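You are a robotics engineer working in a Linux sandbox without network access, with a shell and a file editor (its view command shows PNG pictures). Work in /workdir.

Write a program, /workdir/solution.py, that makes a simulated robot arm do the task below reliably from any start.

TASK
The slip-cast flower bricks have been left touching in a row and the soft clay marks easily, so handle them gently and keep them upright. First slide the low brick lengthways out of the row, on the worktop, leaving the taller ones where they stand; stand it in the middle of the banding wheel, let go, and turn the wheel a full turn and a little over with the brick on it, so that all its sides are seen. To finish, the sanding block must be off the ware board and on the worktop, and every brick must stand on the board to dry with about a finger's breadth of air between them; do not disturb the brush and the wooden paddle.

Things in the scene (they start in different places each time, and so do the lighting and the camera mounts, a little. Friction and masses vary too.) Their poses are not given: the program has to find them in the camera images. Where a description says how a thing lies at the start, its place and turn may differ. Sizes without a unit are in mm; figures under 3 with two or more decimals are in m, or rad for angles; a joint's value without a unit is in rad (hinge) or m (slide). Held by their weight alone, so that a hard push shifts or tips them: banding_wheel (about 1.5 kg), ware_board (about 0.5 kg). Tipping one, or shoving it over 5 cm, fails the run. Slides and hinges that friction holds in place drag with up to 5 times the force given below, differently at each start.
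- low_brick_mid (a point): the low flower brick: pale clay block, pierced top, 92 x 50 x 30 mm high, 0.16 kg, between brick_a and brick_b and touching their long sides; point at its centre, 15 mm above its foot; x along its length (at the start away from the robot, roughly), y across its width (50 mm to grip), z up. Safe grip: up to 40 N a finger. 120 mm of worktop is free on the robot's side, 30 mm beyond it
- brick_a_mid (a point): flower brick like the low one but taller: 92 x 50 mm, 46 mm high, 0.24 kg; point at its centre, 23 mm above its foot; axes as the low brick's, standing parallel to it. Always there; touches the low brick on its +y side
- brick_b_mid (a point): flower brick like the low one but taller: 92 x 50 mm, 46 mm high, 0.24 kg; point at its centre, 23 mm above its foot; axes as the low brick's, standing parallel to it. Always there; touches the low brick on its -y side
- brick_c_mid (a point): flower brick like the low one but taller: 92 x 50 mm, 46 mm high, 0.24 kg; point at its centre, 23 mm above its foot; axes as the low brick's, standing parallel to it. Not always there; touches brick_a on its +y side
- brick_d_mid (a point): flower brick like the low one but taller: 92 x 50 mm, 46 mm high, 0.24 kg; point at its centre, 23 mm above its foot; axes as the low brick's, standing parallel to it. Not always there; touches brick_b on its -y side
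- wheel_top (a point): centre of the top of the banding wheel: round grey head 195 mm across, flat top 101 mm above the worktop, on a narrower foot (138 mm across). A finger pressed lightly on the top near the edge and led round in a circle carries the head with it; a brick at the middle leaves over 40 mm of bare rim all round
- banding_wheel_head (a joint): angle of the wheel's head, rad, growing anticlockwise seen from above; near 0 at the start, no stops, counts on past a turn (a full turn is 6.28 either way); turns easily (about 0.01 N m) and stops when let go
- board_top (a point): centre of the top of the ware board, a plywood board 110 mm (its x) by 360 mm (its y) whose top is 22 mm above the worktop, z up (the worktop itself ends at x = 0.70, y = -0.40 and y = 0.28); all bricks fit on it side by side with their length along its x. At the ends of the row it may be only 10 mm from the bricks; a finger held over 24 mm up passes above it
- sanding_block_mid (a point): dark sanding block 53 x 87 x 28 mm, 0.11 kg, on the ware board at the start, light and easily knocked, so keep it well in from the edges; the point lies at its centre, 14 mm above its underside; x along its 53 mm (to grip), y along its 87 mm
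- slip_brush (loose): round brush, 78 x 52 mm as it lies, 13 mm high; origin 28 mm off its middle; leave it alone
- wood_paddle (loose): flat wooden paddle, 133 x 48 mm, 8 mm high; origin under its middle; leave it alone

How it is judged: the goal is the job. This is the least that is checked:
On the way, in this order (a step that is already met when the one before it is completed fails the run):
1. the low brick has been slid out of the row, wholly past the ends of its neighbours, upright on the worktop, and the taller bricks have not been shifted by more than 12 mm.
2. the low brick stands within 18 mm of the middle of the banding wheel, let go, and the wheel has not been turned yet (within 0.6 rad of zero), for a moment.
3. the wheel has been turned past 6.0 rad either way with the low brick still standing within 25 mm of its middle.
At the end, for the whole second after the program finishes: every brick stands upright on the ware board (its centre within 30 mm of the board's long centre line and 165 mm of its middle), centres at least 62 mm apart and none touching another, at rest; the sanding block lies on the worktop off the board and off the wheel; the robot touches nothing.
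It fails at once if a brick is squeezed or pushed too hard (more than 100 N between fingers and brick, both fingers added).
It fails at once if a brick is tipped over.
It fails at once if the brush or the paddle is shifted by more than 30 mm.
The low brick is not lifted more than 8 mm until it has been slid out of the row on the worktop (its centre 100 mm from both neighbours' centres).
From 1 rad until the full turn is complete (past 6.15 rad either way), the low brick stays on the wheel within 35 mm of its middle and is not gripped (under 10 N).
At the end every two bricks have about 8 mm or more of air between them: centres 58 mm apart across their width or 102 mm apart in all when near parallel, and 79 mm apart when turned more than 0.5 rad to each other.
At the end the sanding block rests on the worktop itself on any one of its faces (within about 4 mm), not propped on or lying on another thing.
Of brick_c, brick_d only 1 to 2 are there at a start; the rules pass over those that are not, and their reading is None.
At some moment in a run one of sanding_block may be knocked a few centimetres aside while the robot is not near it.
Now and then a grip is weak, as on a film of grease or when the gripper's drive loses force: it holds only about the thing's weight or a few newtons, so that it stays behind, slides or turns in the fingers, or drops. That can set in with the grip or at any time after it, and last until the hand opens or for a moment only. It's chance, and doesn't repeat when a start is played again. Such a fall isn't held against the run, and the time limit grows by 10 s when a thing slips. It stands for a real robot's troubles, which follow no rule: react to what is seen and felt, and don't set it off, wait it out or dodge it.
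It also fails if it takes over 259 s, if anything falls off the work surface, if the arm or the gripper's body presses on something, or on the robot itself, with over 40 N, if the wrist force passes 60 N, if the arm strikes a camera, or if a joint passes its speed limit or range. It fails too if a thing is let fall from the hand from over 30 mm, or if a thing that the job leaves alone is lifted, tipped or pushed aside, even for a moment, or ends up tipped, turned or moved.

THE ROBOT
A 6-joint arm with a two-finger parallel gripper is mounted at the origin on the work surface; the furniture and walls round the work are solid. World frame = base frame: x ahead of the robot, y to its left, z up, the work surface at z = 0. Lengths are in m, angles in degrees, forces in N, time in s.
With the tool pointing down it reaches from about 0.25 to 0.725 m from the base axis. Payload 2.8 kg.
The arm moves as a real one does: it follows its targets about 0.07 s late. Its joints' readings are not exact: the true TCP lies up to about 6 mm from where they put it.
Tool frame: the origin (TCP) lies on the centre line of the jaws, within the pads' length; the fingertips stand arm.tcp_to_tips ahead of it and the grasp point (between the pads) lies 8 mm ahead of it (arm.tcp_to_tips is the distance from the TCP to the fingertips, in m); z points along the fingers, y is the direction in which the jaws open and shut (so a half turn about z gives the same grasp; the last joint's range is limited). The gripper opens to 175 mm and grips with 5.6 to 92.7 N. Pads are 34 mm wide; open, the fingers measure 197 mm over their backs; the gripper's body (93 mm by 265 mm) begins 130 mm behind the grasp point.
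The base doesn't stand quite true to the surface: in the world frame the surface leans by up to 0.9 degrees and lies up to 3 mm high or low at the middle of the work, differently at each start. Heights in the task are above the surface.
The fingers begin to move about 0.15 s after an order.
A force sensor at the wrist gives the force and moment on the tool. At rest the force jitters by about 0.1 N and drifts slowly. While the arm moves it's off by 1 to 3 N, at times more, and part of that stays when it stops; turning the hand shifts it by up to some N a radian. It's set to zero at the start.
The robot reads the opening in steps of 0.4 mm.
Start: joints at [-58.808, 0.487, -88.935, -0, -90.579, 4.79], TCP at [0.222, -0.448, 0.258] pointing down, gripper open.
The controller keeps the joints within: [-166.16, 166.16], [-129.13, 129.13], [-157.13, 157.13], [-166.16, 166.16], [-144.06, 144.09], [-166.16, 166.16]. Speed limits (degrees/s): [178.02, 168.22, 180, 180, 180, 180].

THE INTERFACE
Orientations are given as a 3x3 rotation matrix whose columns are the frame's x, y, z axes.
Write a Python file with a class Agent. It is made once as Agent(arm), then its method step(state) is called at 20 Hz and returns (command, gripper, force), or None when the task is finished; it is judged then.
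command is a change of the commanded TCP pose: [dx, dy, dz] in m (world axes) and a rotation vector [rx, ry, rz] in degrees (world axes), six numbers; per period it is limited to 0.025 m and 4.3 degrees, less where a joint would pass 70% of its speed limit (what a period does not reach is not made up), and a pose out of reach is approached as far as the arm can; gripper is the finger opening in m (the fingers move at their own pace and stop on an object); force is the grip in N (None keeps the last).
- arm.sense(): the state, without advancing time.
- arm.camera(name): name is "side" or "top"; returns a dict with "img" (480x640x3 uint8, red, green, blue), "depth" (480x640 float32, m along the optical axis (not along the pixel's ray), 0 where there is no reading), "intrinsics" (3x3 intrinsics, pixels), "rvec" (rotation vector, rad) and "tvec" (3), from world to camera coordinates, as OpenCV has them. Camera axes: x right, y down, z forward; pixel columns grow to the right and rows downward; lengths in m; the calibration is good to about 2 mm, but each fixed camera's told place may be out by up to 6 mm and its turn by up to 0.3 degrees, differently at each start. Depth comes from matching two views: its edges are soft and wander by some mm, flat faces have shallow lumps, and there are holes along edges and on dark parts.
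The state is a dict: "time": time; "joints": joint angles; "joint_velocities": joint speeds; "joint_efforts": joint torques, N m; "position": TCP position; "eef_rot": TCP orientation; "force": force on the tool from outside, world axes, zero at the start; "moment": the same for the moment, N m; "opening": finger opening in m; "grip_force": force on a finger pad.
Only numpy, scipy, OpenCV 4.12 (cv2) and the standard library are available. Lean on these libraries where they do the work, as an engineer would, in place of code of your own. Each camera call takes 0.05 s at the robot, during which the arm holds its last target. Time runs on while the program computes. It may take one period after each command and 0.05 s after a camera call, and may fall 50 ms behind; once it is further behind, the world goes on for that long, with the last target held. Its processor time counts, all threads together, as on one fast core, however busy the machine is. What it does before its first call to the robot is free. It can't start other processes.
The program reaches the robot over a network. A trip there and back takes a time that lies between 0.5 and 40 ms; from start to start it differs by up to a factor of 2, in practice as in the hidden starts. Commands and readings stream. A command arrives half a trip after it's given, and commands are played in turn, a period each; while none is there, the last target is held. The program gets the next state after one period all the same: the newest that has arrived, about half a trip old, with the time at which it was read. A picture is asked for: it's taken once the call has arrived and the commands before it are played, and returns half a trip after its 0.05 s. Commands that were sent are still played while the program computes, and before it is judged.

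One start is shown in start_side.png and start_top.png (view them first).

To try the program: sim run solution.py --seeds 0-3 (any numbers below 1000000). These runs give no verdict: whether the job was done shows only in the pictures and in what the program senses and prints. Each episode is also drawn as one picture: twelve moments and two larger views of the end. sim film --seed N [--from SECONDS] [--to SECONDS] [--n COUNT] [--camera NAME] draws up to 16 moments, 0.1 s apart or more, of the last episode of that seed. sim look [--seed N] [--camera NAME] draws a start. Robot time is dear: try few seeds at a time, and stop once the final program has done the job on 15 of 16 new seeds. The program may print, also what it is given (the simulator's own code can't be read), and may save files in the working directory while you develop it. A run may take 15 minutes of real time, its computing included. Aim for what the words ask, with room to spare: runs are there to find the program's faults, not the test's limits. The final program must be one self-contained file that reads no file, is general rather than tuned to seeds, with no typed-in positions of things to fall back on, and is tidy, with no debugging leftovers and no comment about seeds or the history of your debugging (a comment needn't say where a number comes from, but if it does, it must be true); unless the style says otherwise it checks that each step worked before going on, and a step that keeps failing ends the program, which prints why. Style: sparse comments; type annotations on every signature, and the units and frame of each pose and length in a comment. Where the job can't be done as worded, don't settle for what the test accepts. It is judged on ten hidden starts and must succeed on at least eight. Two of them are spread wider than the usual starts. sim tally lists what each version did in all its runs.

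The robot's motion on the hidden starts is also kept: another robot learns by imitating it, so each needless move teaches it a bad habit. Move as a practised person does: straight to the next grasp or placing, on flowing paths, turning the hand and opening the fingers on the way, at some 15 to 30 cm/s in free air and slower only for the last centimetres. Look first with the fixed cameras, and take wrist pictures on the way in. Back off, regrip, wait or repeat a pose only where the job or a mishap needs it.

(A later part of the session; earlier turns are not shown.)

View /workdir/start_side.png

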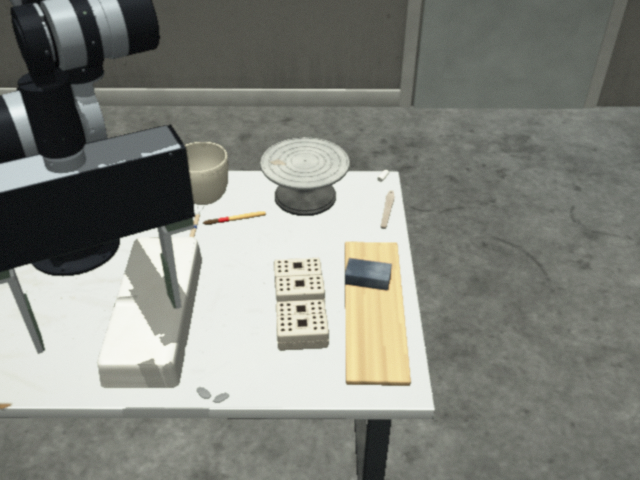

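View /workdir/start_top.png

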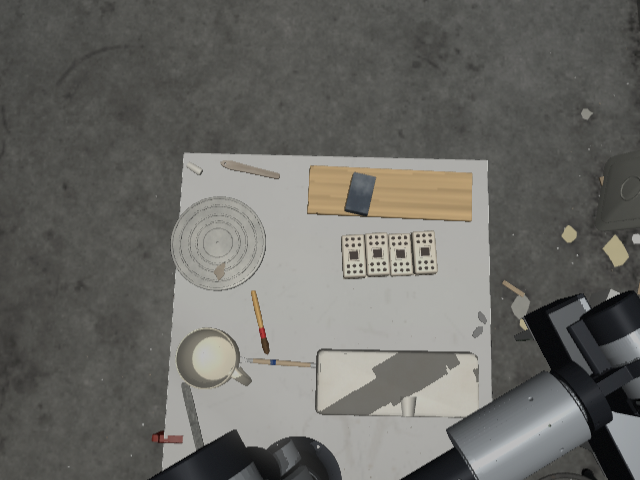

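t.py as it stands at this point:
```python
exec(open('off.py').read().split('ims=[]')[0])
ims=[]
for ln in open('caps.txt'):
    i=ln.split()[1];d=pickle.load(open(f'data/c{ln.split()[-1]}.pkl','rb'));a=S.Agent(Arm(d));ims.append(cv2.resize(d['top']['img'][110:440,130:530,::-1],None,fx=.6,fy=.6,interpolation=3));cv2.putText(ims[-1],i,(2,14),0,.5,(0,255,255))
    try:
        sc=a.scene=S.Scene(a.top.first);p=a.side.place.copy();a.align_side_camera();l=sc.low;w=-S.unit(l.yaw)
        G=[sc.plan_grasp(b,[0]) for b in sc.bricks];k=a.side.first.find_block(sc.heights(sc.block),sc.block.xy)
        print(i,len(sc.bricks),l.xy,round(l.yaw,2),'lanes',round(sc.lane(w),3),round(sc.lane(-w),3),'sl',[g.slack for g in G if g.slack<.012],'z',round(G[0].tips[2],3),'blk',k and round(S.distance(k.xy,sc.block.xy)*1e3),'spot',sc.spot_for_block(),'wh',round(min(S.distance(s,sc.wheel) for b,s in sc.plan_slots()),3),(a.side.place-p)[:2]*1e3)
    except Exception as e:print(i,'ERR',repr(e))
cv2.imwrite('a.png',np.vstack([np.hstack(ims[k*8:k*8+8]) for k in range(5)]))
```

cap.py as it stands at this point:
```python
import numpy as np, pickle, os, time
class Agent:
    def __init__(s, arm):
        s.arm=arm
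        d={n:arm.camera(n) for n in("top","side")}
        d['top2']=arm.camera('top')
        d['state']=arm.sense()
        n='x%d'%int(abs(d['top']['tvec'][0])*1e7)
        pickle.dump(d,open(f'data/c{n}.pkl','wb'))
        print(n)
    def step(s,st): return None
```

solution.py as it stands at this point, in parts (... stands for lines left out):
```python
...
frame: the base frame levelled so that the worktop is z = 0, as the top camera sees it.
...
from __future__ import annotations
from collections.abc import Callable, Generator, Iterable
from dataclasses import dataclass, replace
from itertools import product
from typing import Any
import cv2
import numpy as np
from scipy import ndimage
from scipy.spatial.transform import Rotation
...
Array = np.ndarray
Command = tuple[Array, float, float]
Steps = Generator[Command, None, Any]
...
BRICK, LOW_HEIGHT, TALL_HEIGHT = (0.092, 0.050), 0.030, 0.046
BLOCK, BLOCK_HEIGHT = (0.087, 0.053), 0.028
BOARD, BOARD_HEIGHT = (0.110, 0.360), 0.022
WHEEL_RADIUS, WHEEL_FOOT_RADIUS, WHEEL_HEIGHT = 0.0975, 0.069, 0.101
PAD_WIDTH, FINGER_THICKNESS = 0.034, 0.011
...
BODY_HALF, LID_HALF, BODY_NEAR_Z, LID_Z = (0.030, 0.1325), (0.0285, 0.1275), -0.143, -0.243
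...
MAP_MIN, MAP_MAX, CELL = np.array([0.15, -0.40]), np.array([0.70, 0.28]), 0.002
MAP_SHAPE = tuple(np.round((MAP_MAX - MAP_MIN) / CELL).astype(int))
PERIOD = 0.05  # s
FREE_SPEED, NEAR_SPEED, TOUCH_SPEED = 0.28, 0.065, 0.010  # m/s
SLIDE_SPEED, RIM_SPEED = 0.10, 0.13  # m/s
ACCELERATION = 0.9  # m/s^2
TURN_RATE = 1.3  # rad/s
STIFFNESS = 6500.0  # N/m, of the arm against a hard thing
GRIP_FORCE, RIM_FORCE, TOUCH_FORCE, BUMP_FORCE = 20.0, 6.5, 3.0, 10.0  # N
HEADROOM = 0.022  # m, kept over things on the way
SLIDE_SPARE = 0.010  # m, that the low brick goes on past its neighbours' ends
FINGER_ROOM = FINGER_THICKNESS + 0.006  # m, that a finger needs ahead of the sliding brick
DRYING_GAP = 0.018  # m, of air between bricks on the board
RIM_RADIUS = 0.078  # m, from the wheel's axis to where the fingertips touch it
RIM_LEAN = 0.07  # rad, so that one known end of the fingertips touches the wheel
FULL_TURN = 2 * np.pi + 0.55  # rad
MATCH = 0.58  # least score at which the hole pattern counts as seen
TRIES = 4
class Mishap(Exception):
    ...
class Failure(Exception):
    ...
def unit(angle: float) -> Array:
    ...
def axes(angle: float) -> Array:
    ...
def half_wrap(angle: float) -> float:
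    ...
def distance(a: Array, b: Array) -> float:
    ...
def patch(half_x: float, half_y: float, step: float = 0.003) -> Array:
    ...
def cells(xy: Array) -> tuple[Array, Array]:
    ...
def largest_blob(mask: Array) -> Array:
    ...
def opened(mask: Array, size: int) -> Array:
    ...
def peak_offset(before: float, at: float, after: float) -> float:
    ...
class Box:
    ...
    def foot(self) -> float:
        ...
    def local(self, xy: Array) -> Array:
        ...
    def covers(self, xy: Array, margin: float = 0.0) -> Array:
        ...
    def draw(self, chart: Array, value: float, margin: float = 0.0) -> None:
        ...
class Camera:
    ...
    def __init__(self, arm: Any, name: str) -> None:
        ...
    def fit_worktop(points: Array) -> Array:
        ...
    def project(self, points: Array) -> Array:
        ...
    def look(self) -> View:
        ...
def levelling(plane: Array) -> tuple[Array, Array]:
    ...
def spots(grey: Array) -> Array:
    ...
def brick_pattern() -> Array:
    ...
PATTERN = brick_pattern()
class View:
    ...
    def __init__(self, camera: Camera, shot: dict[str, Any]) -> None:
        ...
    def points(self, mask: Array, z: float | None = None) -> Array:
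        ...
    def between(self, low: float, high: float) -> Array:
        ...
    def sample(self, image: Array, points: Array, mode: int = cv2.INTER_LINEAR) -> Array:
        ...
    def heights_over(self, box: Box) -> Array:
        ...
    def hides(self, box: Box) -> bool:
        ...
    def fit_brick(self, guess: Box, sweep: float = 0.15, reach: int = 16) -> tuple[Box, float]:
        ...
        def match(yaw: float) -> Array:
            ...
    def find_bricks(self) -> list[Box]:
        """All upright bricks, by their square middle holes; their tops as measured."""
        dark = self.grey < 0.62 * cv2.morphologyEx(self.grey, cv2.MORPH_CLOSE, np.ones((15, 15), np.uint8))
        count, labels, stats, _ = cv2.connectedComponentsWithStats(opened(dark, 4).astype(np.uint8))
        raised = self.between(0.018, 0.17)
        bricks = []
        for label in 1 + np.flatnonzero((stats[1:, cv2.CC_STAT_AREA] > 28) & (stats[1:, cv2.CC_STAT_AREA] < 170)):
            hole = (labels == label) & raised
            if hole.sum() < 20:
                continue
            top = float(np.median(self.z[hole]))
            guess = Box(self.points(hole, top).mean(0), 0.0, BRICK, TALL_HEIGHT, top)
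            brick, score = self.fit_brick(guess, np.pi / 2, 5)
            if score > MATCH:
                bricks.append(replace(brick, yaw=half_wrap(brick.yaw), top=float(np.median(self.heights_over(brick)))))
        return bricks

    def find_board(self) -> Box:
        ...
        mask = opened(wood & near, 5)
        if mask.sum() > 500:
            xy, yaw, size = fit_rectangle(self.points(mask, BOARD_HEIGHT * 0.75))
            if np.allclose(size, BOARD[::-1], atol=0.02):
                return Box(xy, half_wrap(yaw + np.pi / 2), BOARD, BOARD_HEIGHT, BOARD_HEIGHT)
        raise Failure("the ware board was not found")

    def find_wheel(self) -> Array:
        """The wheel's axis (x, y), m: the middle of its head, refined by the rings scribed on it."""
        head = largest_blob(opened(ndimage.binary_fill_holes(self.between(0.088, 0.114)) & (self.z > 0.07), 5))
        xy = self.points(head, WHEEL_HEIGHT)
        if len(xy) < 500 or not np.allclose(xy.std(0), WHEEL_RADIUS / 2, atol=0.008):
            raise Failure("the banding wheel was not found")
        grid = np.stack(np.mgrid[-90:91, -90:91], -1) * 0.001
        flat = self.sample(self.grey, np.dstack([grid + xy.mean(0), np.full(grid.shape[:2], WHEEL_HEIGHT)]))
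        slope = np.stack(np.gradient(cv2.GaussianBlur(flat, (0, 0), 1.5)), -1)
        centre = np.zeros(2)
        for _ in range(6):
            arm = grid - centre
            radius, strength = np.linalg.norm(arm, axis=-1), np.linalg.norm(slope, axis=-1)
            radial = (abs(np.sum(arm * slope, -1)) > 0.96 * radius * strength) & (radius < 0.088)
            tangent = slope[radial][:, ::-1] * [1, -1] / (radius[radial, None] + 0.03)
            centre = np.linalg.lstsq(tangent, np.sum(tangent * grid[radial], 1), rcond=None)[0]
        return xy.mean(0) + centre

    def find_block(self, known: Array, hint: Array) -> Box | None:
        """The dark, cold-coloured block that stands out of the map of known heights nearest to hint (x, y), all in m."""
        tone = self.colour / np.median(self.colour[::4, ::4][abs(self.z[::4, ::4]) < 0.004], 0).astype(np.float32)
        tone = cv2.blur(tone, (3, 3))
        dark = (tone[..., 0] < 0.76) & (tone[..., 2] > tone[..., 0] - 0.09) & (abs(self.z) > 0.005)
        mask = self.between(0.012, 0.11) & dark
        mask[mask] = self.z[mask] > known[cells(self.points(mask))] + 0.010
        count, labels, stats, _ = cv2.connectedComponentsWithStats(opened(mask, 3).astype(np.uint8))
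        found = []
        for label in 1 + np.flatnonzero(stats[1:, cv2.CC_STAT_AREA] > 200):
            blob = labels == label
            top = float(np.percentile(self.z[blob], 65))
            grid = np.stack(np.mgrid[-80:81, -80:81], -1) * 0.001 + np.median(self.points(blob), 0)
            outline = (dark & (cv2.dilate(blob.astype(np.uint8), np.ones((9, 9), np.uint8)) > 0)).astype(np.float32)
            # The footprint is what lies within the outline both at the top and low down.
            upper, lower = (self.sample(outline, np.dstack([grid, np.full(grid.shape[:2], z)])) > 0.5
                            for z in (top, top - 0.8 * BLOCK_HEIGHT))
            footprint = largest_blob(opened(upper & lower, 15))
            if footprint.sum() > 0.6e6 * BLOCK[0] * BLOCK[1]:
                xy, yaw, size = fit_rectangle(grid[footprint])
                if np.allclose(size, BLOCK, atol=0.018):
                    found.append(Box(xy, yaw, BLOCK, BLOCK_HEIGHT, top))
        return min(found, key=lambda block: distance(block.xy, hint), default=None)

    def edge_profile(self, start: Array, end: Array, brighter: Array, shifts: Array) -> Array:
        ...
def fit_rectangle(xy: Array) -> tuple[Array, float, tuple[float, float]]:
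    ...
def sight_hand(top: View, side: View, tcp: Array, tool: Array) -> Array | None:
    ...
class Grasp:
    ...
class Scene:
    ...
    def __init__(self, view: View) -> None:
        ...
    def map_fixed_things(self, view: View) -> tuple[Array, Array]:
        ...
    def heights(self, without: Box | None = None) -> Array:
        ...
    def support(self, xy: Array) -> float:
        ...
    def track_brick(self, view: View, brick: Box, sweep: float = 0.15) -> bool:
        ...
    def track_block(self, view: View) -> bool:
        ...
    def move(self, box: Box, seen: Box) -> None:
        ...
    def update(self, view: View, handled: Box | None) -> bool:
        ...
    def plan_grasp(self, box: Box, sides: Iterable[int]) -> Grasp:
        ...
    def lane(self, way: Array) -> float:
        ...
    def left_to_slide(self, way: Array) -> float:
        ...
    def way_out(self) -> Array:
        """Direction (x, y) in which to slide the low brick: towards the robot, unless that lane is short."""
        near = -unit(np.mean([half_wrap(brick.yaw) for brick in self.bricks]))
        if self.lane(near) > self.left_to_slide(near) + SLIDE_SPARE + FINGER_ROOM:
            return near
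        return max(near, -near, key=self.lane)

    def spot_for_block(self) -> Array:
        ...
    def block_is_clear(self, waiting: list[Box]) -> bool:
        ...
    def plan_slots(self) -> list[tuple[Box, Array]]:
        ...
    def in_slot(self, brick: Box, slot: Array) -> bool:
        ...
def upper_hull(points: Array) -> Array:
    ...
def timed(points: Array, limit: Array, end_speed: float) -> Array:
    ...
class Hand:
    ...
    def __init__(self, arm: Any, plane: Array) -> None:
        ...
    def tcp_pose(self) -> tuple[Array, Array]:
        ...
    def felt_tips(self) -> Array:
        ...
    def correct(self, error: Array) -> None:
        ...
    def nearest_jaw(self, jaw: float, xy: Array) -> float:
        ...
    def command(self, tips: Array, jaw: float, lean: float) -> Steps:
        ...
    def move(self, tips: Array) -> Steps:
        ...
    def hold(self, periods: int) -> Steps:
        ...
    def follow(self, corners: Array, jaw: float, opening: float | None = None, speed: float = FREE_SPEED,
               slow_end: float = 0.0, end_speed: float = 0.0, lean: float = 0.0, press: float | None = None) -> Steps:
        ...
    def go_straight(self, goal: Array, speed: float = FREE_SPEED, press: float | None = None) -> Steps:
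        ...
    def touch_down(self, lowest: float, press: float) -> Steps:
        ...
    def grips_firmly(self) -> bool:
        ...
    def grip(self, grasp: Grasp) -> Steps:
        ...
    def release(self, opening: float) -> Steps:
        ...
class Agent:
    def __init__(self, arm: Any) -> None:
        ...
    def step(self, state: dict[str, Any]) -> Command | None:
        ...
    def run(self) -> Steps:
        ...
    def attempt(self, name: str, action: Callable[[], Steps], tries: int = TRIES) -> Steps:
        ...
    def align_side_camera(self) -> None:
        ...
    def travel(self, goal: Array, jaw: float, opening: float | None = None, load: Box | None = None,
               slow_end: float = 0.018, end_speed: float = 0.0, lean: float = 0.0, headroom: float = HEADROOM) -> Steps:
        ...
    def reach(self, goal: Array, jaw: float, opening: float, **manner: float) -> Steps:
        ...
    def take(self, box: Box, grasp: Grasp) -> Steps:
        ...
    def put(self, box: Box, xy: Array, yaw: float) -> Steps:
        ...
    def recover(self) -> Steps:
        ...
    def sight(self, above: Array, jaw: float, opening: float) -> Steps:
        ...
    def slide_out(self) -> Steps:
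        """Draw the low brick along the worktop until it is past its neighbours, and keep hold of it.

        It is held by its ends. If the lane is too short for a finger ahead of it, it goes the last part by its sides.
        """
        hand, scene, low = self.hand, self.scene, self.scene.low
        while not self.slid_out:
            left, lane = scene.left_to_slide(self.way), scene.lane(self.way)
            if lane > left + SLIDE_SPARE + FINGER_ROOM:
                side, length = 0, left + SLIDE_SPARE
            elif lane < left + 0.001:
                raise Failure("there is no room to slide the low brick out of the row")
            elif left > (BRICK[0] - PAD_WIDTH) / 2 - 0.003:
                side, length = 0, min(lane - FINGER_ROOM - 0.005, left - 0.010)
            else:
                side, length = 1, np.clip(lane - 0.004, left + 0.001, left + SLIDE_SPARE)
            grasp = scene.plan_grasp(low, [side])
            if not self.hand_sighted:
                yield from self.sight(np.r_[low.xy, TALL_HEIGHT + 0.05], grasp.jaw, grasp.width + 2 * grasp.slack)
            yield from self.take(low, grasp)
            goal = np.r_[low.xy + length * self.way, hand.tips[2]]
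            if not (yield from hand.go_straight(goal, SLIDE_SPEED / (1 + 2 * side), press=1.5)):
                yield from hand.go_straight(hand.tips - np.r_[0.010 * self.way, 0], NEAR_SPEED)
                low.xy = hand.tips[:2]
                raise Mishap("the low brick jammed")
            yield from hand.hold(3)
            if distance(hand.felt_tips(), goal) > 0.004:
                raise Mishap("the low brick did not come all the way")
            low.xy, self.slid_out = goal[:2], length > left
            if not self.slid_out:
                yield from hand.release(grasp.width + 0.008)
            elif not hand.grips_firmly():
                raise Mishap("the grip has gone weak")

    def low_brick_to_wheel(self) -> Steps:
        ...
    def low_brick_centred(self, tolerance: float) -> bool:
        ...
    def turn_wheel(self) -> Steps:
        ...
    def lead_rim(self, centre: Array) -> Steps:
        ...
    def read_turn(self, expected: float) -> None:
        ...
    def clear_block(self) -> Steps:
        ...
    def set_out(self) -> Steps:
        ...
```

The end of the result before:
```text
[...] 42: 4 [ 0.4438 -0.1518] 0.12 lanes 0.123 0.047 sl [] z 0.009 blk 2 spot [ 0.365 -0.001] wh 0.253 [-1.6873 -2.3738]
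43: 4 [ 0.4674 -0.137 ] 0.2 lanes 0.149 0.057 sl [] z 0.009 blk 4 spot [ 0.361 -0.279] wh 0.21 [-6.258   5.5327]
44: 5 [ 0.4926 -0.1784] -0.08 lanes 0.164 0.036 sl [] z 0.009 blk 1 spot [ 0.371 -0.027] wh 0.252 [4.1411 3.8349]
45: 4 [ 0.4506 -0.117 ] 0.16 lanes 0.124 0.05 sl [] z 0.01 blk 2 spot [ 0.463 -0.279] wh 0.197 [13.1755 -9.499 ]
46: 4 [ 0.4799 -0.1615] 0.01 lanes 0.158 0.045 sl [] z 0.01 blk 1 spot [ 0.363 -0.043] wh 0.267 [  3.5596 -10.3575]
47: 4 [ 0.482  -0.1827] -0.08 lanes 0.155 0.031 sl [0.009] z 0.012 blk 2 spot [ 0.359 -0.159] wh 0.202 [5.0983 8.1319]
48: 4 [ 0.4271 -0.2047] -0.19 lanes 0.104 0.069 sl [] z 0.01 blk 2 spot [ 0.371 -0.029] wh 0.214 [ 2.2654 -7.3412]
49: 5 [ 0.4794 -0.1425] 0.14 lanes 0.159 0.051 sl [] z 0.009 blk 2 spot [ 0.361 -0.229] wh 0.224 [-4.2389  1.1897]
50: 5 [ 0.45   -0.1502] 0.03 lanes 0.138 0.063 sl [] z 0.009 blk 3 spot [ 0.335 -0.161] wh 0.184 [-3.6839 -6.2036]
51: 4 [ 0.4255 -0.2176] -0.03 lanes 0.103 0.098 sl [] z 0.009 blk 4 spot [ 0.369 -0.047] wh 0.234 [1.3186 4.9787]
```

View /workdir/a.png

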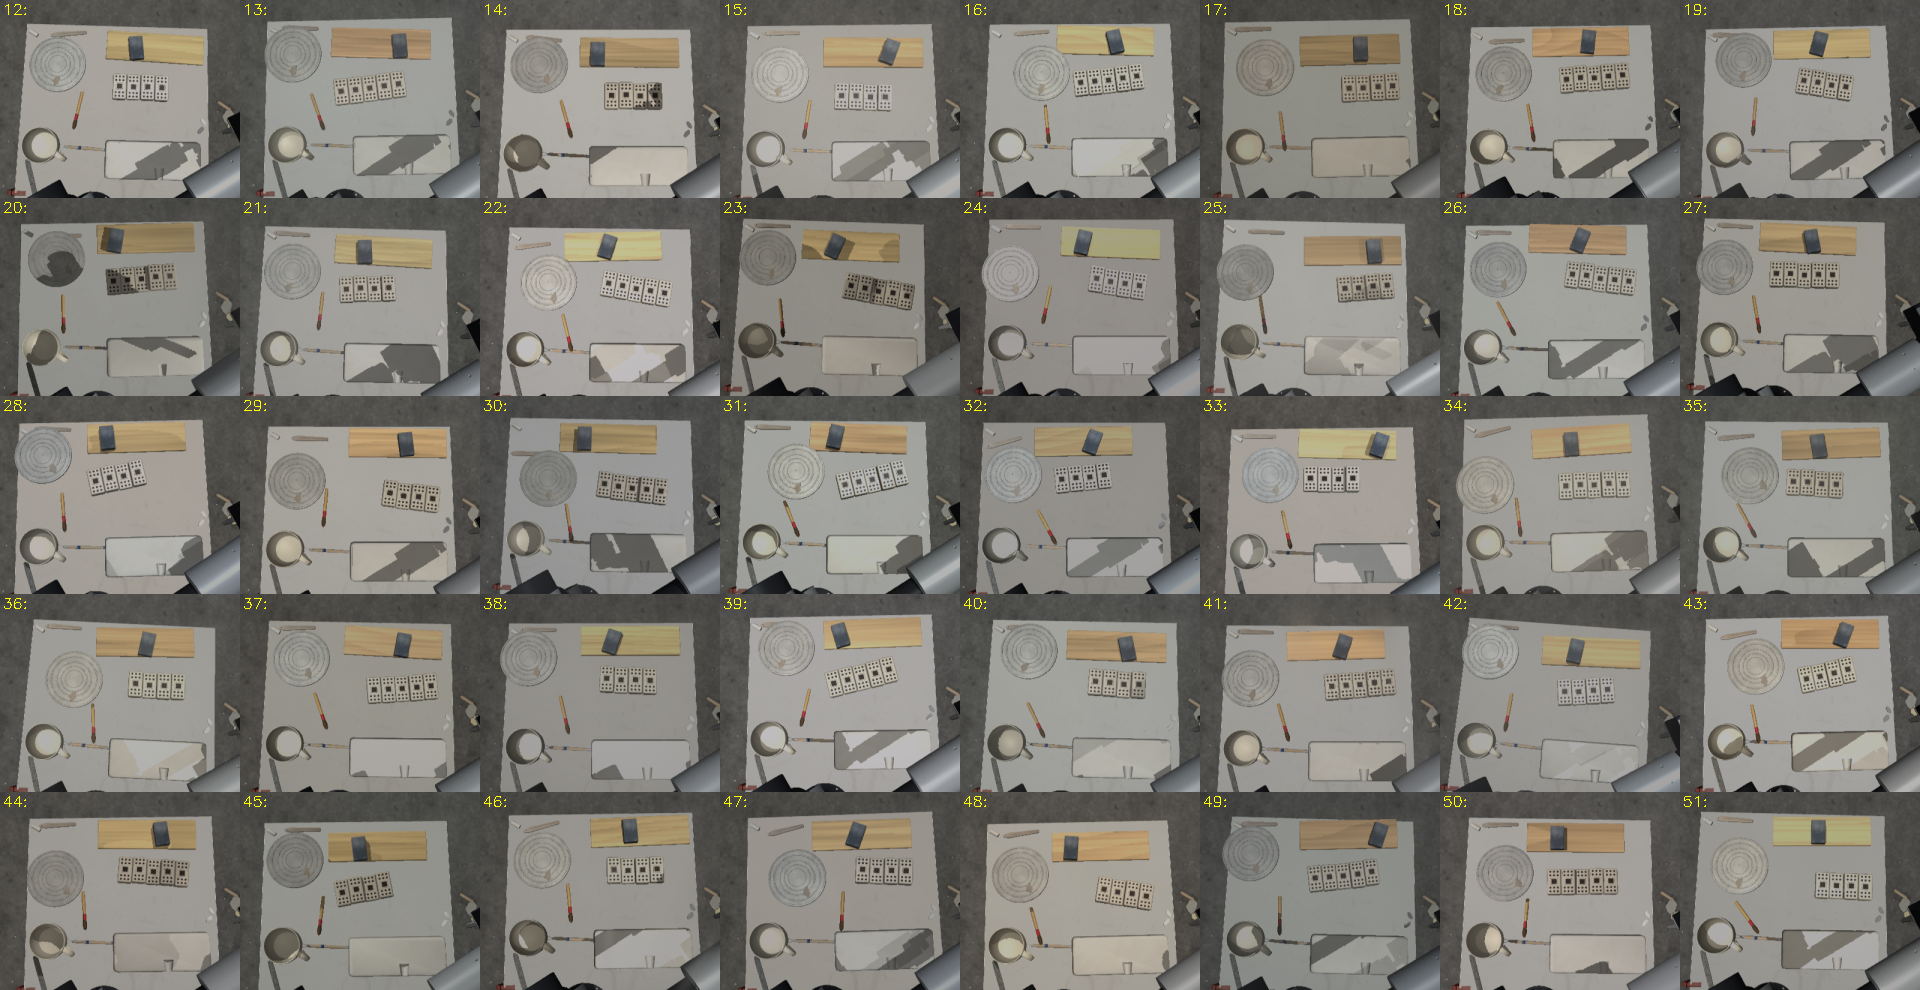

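```bash
cd /workdir; python3 - <<'E'
exec(open('ed.py').read())
sect("        dark = self.grey < 0.62","    def find_wheel",'''        darkness = cv2.blur(self.grey / cv2.morphologyEx(self.grey, cv2.MORPH_CLOSE, np.ones((13, 13), np.uint8)), (5, 5))
        holes = (darkness < 0.68) & (darkness == cv2.erode(darkness, np.ones((9, 9), np.uint8)))
        self_z = cv2.medianBlur(self.z, 5)
        holes &= cv2.dilate(self.between(0.018, 0.17).astype(np.uint8), np.ones((3, 3), np.uint8)) > 0
        bricks: list[Box] = []
        for row, column in np.argwhere(holes)[np.argsort(darkness[holes])[:24]]:
            top, ray = float(self_z[row, column]), self.camera.rays[row, column]
            xy = self.camera.place[:2] + ray[:2] * (top - self.camera.place[2]) / ray[2]
            if top < 0.018 or any(brick.covers(xy, 0.01) for brick in bricks):
                continue
            brick, score = self.fit_brick(Box(xy, 0.0, BRICK, TALL_HEIGHT, top), np.pi / 2, 6)
            if score > MATCH:
                bricks.append(replace(brick, yaw=half_wrap(brick.yaw), top=float(np.median(self.heights_over(brick)))))
        return bricks

    def tone(self) -> Array:
        """Red, green and blue of each pixel as shares of the worktop's."""
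        worktop = np.median(self.colour[::4, ::4][abs(self.z[::4, ::4]) < 0.004], 0).astype(np.float32)
        return cv2.blur(self.colour / worktop, (3, 3))

    def find_board(self) -> Box:
        """The ware board: yellower than all else at its height. The block may cut it in two."""
        tone = self.tone()
        wood = opened((tone[..., 2] < 0.79 * tone[..., 0]) & (self.z > 0.006) & (self.z < 0.04), 2)
        wood = opened(cv2.morphologyEx(wood.astype(np.uint8), cv2.MORPH_CLOSE, np.ones((3, 3), np.uint8)), 9)
        _, labels = cv2.connectedComponents(wood.astype(np.uint8))
        wood &= np.isin(labels, labels[wood & self.between(0.016, 0.028)])
        if wood.sum() > 500:
            xy, yaw, size = fit_rectangle(self.points(wood, BOARD_HEIGHT * 0.75))
            if np.allclose(size, BOARD[::-1], atol=0.02):
                return Box(xy, half_wrap(yaw + np.pi / 2), BOARD, BOARD_HEIGHT, BOARD_HEIGHT)
        raise Failure("the ware board was not found")

''')
s=s.replace("self_z","smooth_z")
sect("        tone = self.colour / np.median","        dark = (tone","        tone = self.tone()\n")
rep("SLIDE_SPARE = 0.010  # m, that the low brick goes on past its neighbours' ends","LEAST_SPARE, SLIDE_SPARE = 0.005, 0.010  # m, that the low brick goes on past its neighbours' ends")
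rep("FINGER_THICKNESS + 0.006  #","FINGER_THICKNESS + 0.004  #")
rep("self.left_to_slide(near) + SLIDE_SPARE + FINGER_ROOM","self.left_to_slide(near) + LEAST_SPARE + FINGER_ROOM")
rep('''            if lane > left + SLIDE_SPARE + FINGER_ROOM:
                side, length = 0, left + SLIDE_SPARE''','''            if lane > left + LEAST_SPARE + FINGER_ROOM:
                side, length = 0, min(left + SLIDE_SPARE, lane - FINGER_ROOM)''')
rep("lane - FINGER_ROOM - 0.005","lane - FINGER_ROOM - 0.007")
save()
E
cat > t.py <<'E'
exec(open('off.py').read().split('ims=[]')[0])
fr=S.fit_rectangle;sz=[]
def f(x):
    r=fr(x);sz.append(r[2]);return r
S.fit_rectangle=f
for i,n in [(k,str(k)) for k in range(12)]+[(l.split()[1],l.split()[-1]) for l in open('caps.txt')]:
    d=pickle.load(open(f'data/c{n}.pkl','rb'));a=S.Agent(Arm(d));sz.clear()
    try:
        t0=time.time();sc=a.scene=S.Scene(a.top.first);t0=time.time()-t0;a.align_side_camera();l=sc.low
        v=a.top.first;T=v.tone();m=v.between(.018,.026);m[m]=sc.board.covers(v.points(m),-.008)&~sc.block.covers(v.points(m),.015);r=(T[...,2]/T[...,0])
        mb=v.between(.02,.05);mb[mb]=np.any([b.covers(v.points(mb),.003) for b in sc.bricks],0)
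        gap=min(np.linalg.norm(b.xy+S.patch(.046,.025)@S.axes(b.yaw)-sc.wheel,axis=1).min() for b in sc.bricks)-.0975
        print(i,len(sc.bricks),len(a.side.first.find_bricks()),np.array(sz[0]),'board b/r',np.percentile(r[m],[50,99]).round(2),'brick',np.percentile(r[mb],[1,50]).round(2),'gap',round(gap,3),'t',round(t0,2),'h',[round(np.median(v.heights_over(b))*1e3) for b in sc.bricks])
    except Exception as e:print(i,'ERR',repr(e),sz)
E
python3 t.py
```

```text
0 4 4 [0.3576 0.1092] board b/r [0.64 0.65] brick [0.83 0.89] gap 0.132 t 0.68 h [28, 46, 46, 47]
1 4 4 [0.3575 0.1089] board b/r [0.65 0.66] brick [0.83 0.9 ] gap 0.111 t 0.7 h [29, 46, 46, 48]
2 5 5 [0.3579 0.1071] board b/r [0.64 0.65] brick [0.79 0.89] gap 0.179 t 0.9 h [30, 45, 45, 46, 47]
3 5 5 [0.3592 0.1069] board b/r [0.63 0.63] brick [0.87 0.9 ] gap 0.093 t 0.71 h [29, 44, 45, 46, 46]
4 4 4 [0.3579 0.1083] board b/r [0.71 0.73] brick [0.82 0.96] gap 0.198 t 0.65 h [32, 46, 46, 48]
5 5 5 [0.3552 0.1099] board b/r [0.66 0.71] brick [0.83 0.98] gap 0.043 t 0.96 h [30, 45, 46, 46, 46]
6 4 4 [0.3589 0.1089] board b/r [0.68 0.73] brick [0.93 1.  ] gap 0.062 t 0.56 h [30, 45, 46, 47]
7 5 5 [0.3581 0.1086] board b/r [0.66 0.69] brick [0.87 0.95] gap 0.11 t 0.94 h [28, 45, 46, 46, 46]
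8 5 5 [0.3581 0.1106] board b/r [0.6  0.64] brick [0.78 0.92] gap 0.06 t 0.87 h [28, 45, 45, 46, 46]
9 5 5 [0.3571 0.1084] board b/r [0.67 0.74] brick [0.89 0.98] gap 0.109 t 0.76 h [33, 45, 45, 45, 46]
10 4 4 [0.3596 0.1092] board b/r [0.66 0.67] brick [0.88 0.9 ] gap 0.107 t 0.83 h [30, 44, 45, 47]
11 4 4 [0.3599 0.1071] board b/r [0.64 0.64] brick [0.77 0.89] gap 0.135 t 0.69 h [30, 44, 45, 45]
12: 4 4 [0.357  0.1087] board b/r [0.66 0.7 ] brick [0.91 0.98] gap 0.093 t 0.71 h [31, 44, 45, 46]
13: 5 5 [0.3585 0.1094] board b/r [0.65 0.66] brick [0.89 0.91] gap 0.055 t 0.63 h [30, 45, 46, 46, 46]
14: 4 4 [0.358  0.1088] board b/r [0.66 0.67] brick [0.82 0.9 ] gap 0.13 t 0.49 h [30, 45, 46, 46]
15: 4 4 [0.3567 0.1072] board b/r [0.67 0.71] brick [0.91 0.99] gap 0.086 t 0.56 h [28, 45, 45, 47]
16: 5 5 [0.3576 0.1091] board b/r [0.7  0.75] brick [0.85 0.95] gap 0.007 t 0.77 h [30, 45, 46, 46, 47]
17: 4 4 [0.3588 0.1087] board b/r [0.65 0.66] brick [0.86 0.88] gap 0.161 t 0.55 h [29, 46, 47, 47]
18: 5 5 [0.3602 0.1111] board b/r [0.62 0.62] brick [0.83 0.89] gap 0.094 t 0.8 h [29, 46, 46, 46, 46]
19: 4 4 [0.358  0.1095] board b/r [0.64 0.67] brick [0.87 0.9 ] gap 0.094 t 0.94 h [28, 44, 46, 47]
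20: 4 5 [0.3584 0.1094] board b/r [0.64 0.69] brick [0.83 0.89] gap 0.064 t 0.79 h [29, 45, 46, 46]
21: 4 4 [0.3574 0.1075] board b/r [0.69 0.71] brick [0.9  0.93] gap 0.059 t 0.89 h [29, 45, 46, 47]
22: 5 5 [0.3544 0.1089] board b/r [0.73 0.82] brick [0.83 0.95] gap 0.081 t 0.73 h [30, 46, 47, 47, 47]
23: 5 5 [0.3592 0.1094] board b/r [0.63 0.64] brick [0.78 0.89] gap 0.18 t 0.72 h [30, 44, 44, 46, 46]
24: ERR Failure('the ware board was not found') [(0.35389373779296873, 0.06015105819702148)]
25: 4 4 [0.3559 0.1068] board b/r [0.68 0.69] brick [0.87 0.89] gap 0.22 t 0.5 h [29, 45, 46, 46]
26: 5 5 [0.3561 0.1075] board b/r [0.67 0.67] brick [0.89 0.93] gap 0.132 t 0.83 h [29, 45, 45, 45, 45]
27: 5 5 [0.3583 0.1087] board b/r [0.66 0.67] brick [0.84 0.92] gap 0.052 t 0.71 h [28, 44, 45, 45, 47]
28: 4 4 [0.358  0.1091] board b/r [0.68 0.7 ] brick [0.95 0.99] gap 0.049 t 0.6 h [31, 44, 45, 46]
29: 4 4 [0.3603 0.1092] board b/r [0.62 0.64] brick [0.82 0.89] gap 0.2 t 0.93 h [29, 45, 46, 46]
30: 5 5 [0.3585 0.1094] board b/r [0.62 0.64] brick [0.82 0.89] gap 0.069 t 0.53 h [30, 42, 44, 45, 46]
31: 5 5 [0.357  0.1097] board b/r [0.63 0.68] brick [0.87 0.98] gap 0.035 t 0.72 h [31, 44, 46, 46, 48]
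32: 4 4 [0.3554 0.1082] board b/r [0.7  0.75] brick [0.88 1.  ] gap 0.039 t 0.84 h [30, 46, 47, 47]
33: 4 4 [0.3522 0.106 ] board b/r [0.76 0.83] brick [0.89 1.  ] gap 0.012 t 0.82 h [29, 46, 47, 47]
34: 5 5 [0.3596 0.1099] board b/r [0.69 0.74] brick [0.88 0.94] gap 0.151 t 0.74 h [30, 45, 45, 45, 46]
35: 4 4 [0.3575 0.109 ] board b/r [0.65 0.67] brick [0.87 0.89] gap 0.024 t 0.74 h [29, 46, 46, 47]
36: 4 4 [0.3575 0.1086] board b/r [0.64 0.65] brick [0.86 0.92] gap 0.087 t 0.71 h [30, 45, 47, 47]
37: 5 5 [0.3577 0.1088] board b/r [0.68 0.73] brick [0.85 0.94] gap 0.133 t 0.82 h [30, 45, 46, 47, 47]
38: 4 4 [0.358  0.1065] board b/r [0.69 0.75] brick [0.88 0.94] gap 0.147 t 0.68 h [29, 44, 44, 46]
39: 5 5 [0.3586 0.1093] board b/r [0.65 0.72] brick [0.84 0.92] gap 0.049 t 0.66 h [30, 46, 46, 47, 47]
40: 4 4 [0.3596 0.1094] board b/r [0.65 0.66] brick [0.88 0.92] gap 0.114 t 0.74 h [29, 45, 46, 48]
41: 5 5 [0.3586 0.1102] board b/r [0.64 0.68] brick [0.88 0.9 ] gap 0.153 t 0.53 h [29, 44, 45, 45, 46]
42: 4 4 [0.3558 0.1072] board b/r [0.7  0.74] brick [0.94 1.  ] gap 0.147 t 0.68 h [30, 45, 45, 47]
43: 4 4 [0.3585 0.1092] board b/r [0.59 0.61] brick [0.81 0.89] gap 0.041 t 0.81 h [31, 44, 46, 46]
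44: 5 5 [0.36   0.1069] board b/r [0.63 0.64] brick [0.79 0.89] gap 0.111 t 0.56 h [29, 44, 45, 46, 46]
45: 4 4 [0.3599 0.1105] board b/r [0.61 0.62] brick [0.78 0.89] gap 0.047 t 0.64 h [29, 43, 45, 46]
46: 4 4 [0.3589 0.1096] board b/r [0.65 0.71] brick [0.83 0.94] gap 0.122 t 0.72 h [30, 45, 46, 47]
47: 4 4 [0.3565 0.1081] board b/r [0.68 0.71] brick [0.89 0.97] gap 0.095 t 0.86 h [30, 44, 45, 46]
48: 4 4 [0.3589 0.1092] board b/r [0.64 0.68] brick [0.84 0.89] gap 0.171 t 0.94 h [29, 45, 45, 46]
49: 5 5 [0.3594 0.1074] board b/r [0.66 0.67] brick [0.88 0.92] gap 0.096 t 0.9 h [30, 44, 45, 45, 47]
50: 5 5 [0.3583 0.1091] board b/r [0.64 0.64] brick [0.81 0.89] gap 0.046 t 0.72 h [30, 44, 45, 45, 45]
51: 4 4 [0.3547 0.1068] board b/r [0.74 0.77] brick [0.81 0.94] gap 0.163 t 0.68 h [29, 45, 46, 47]
```

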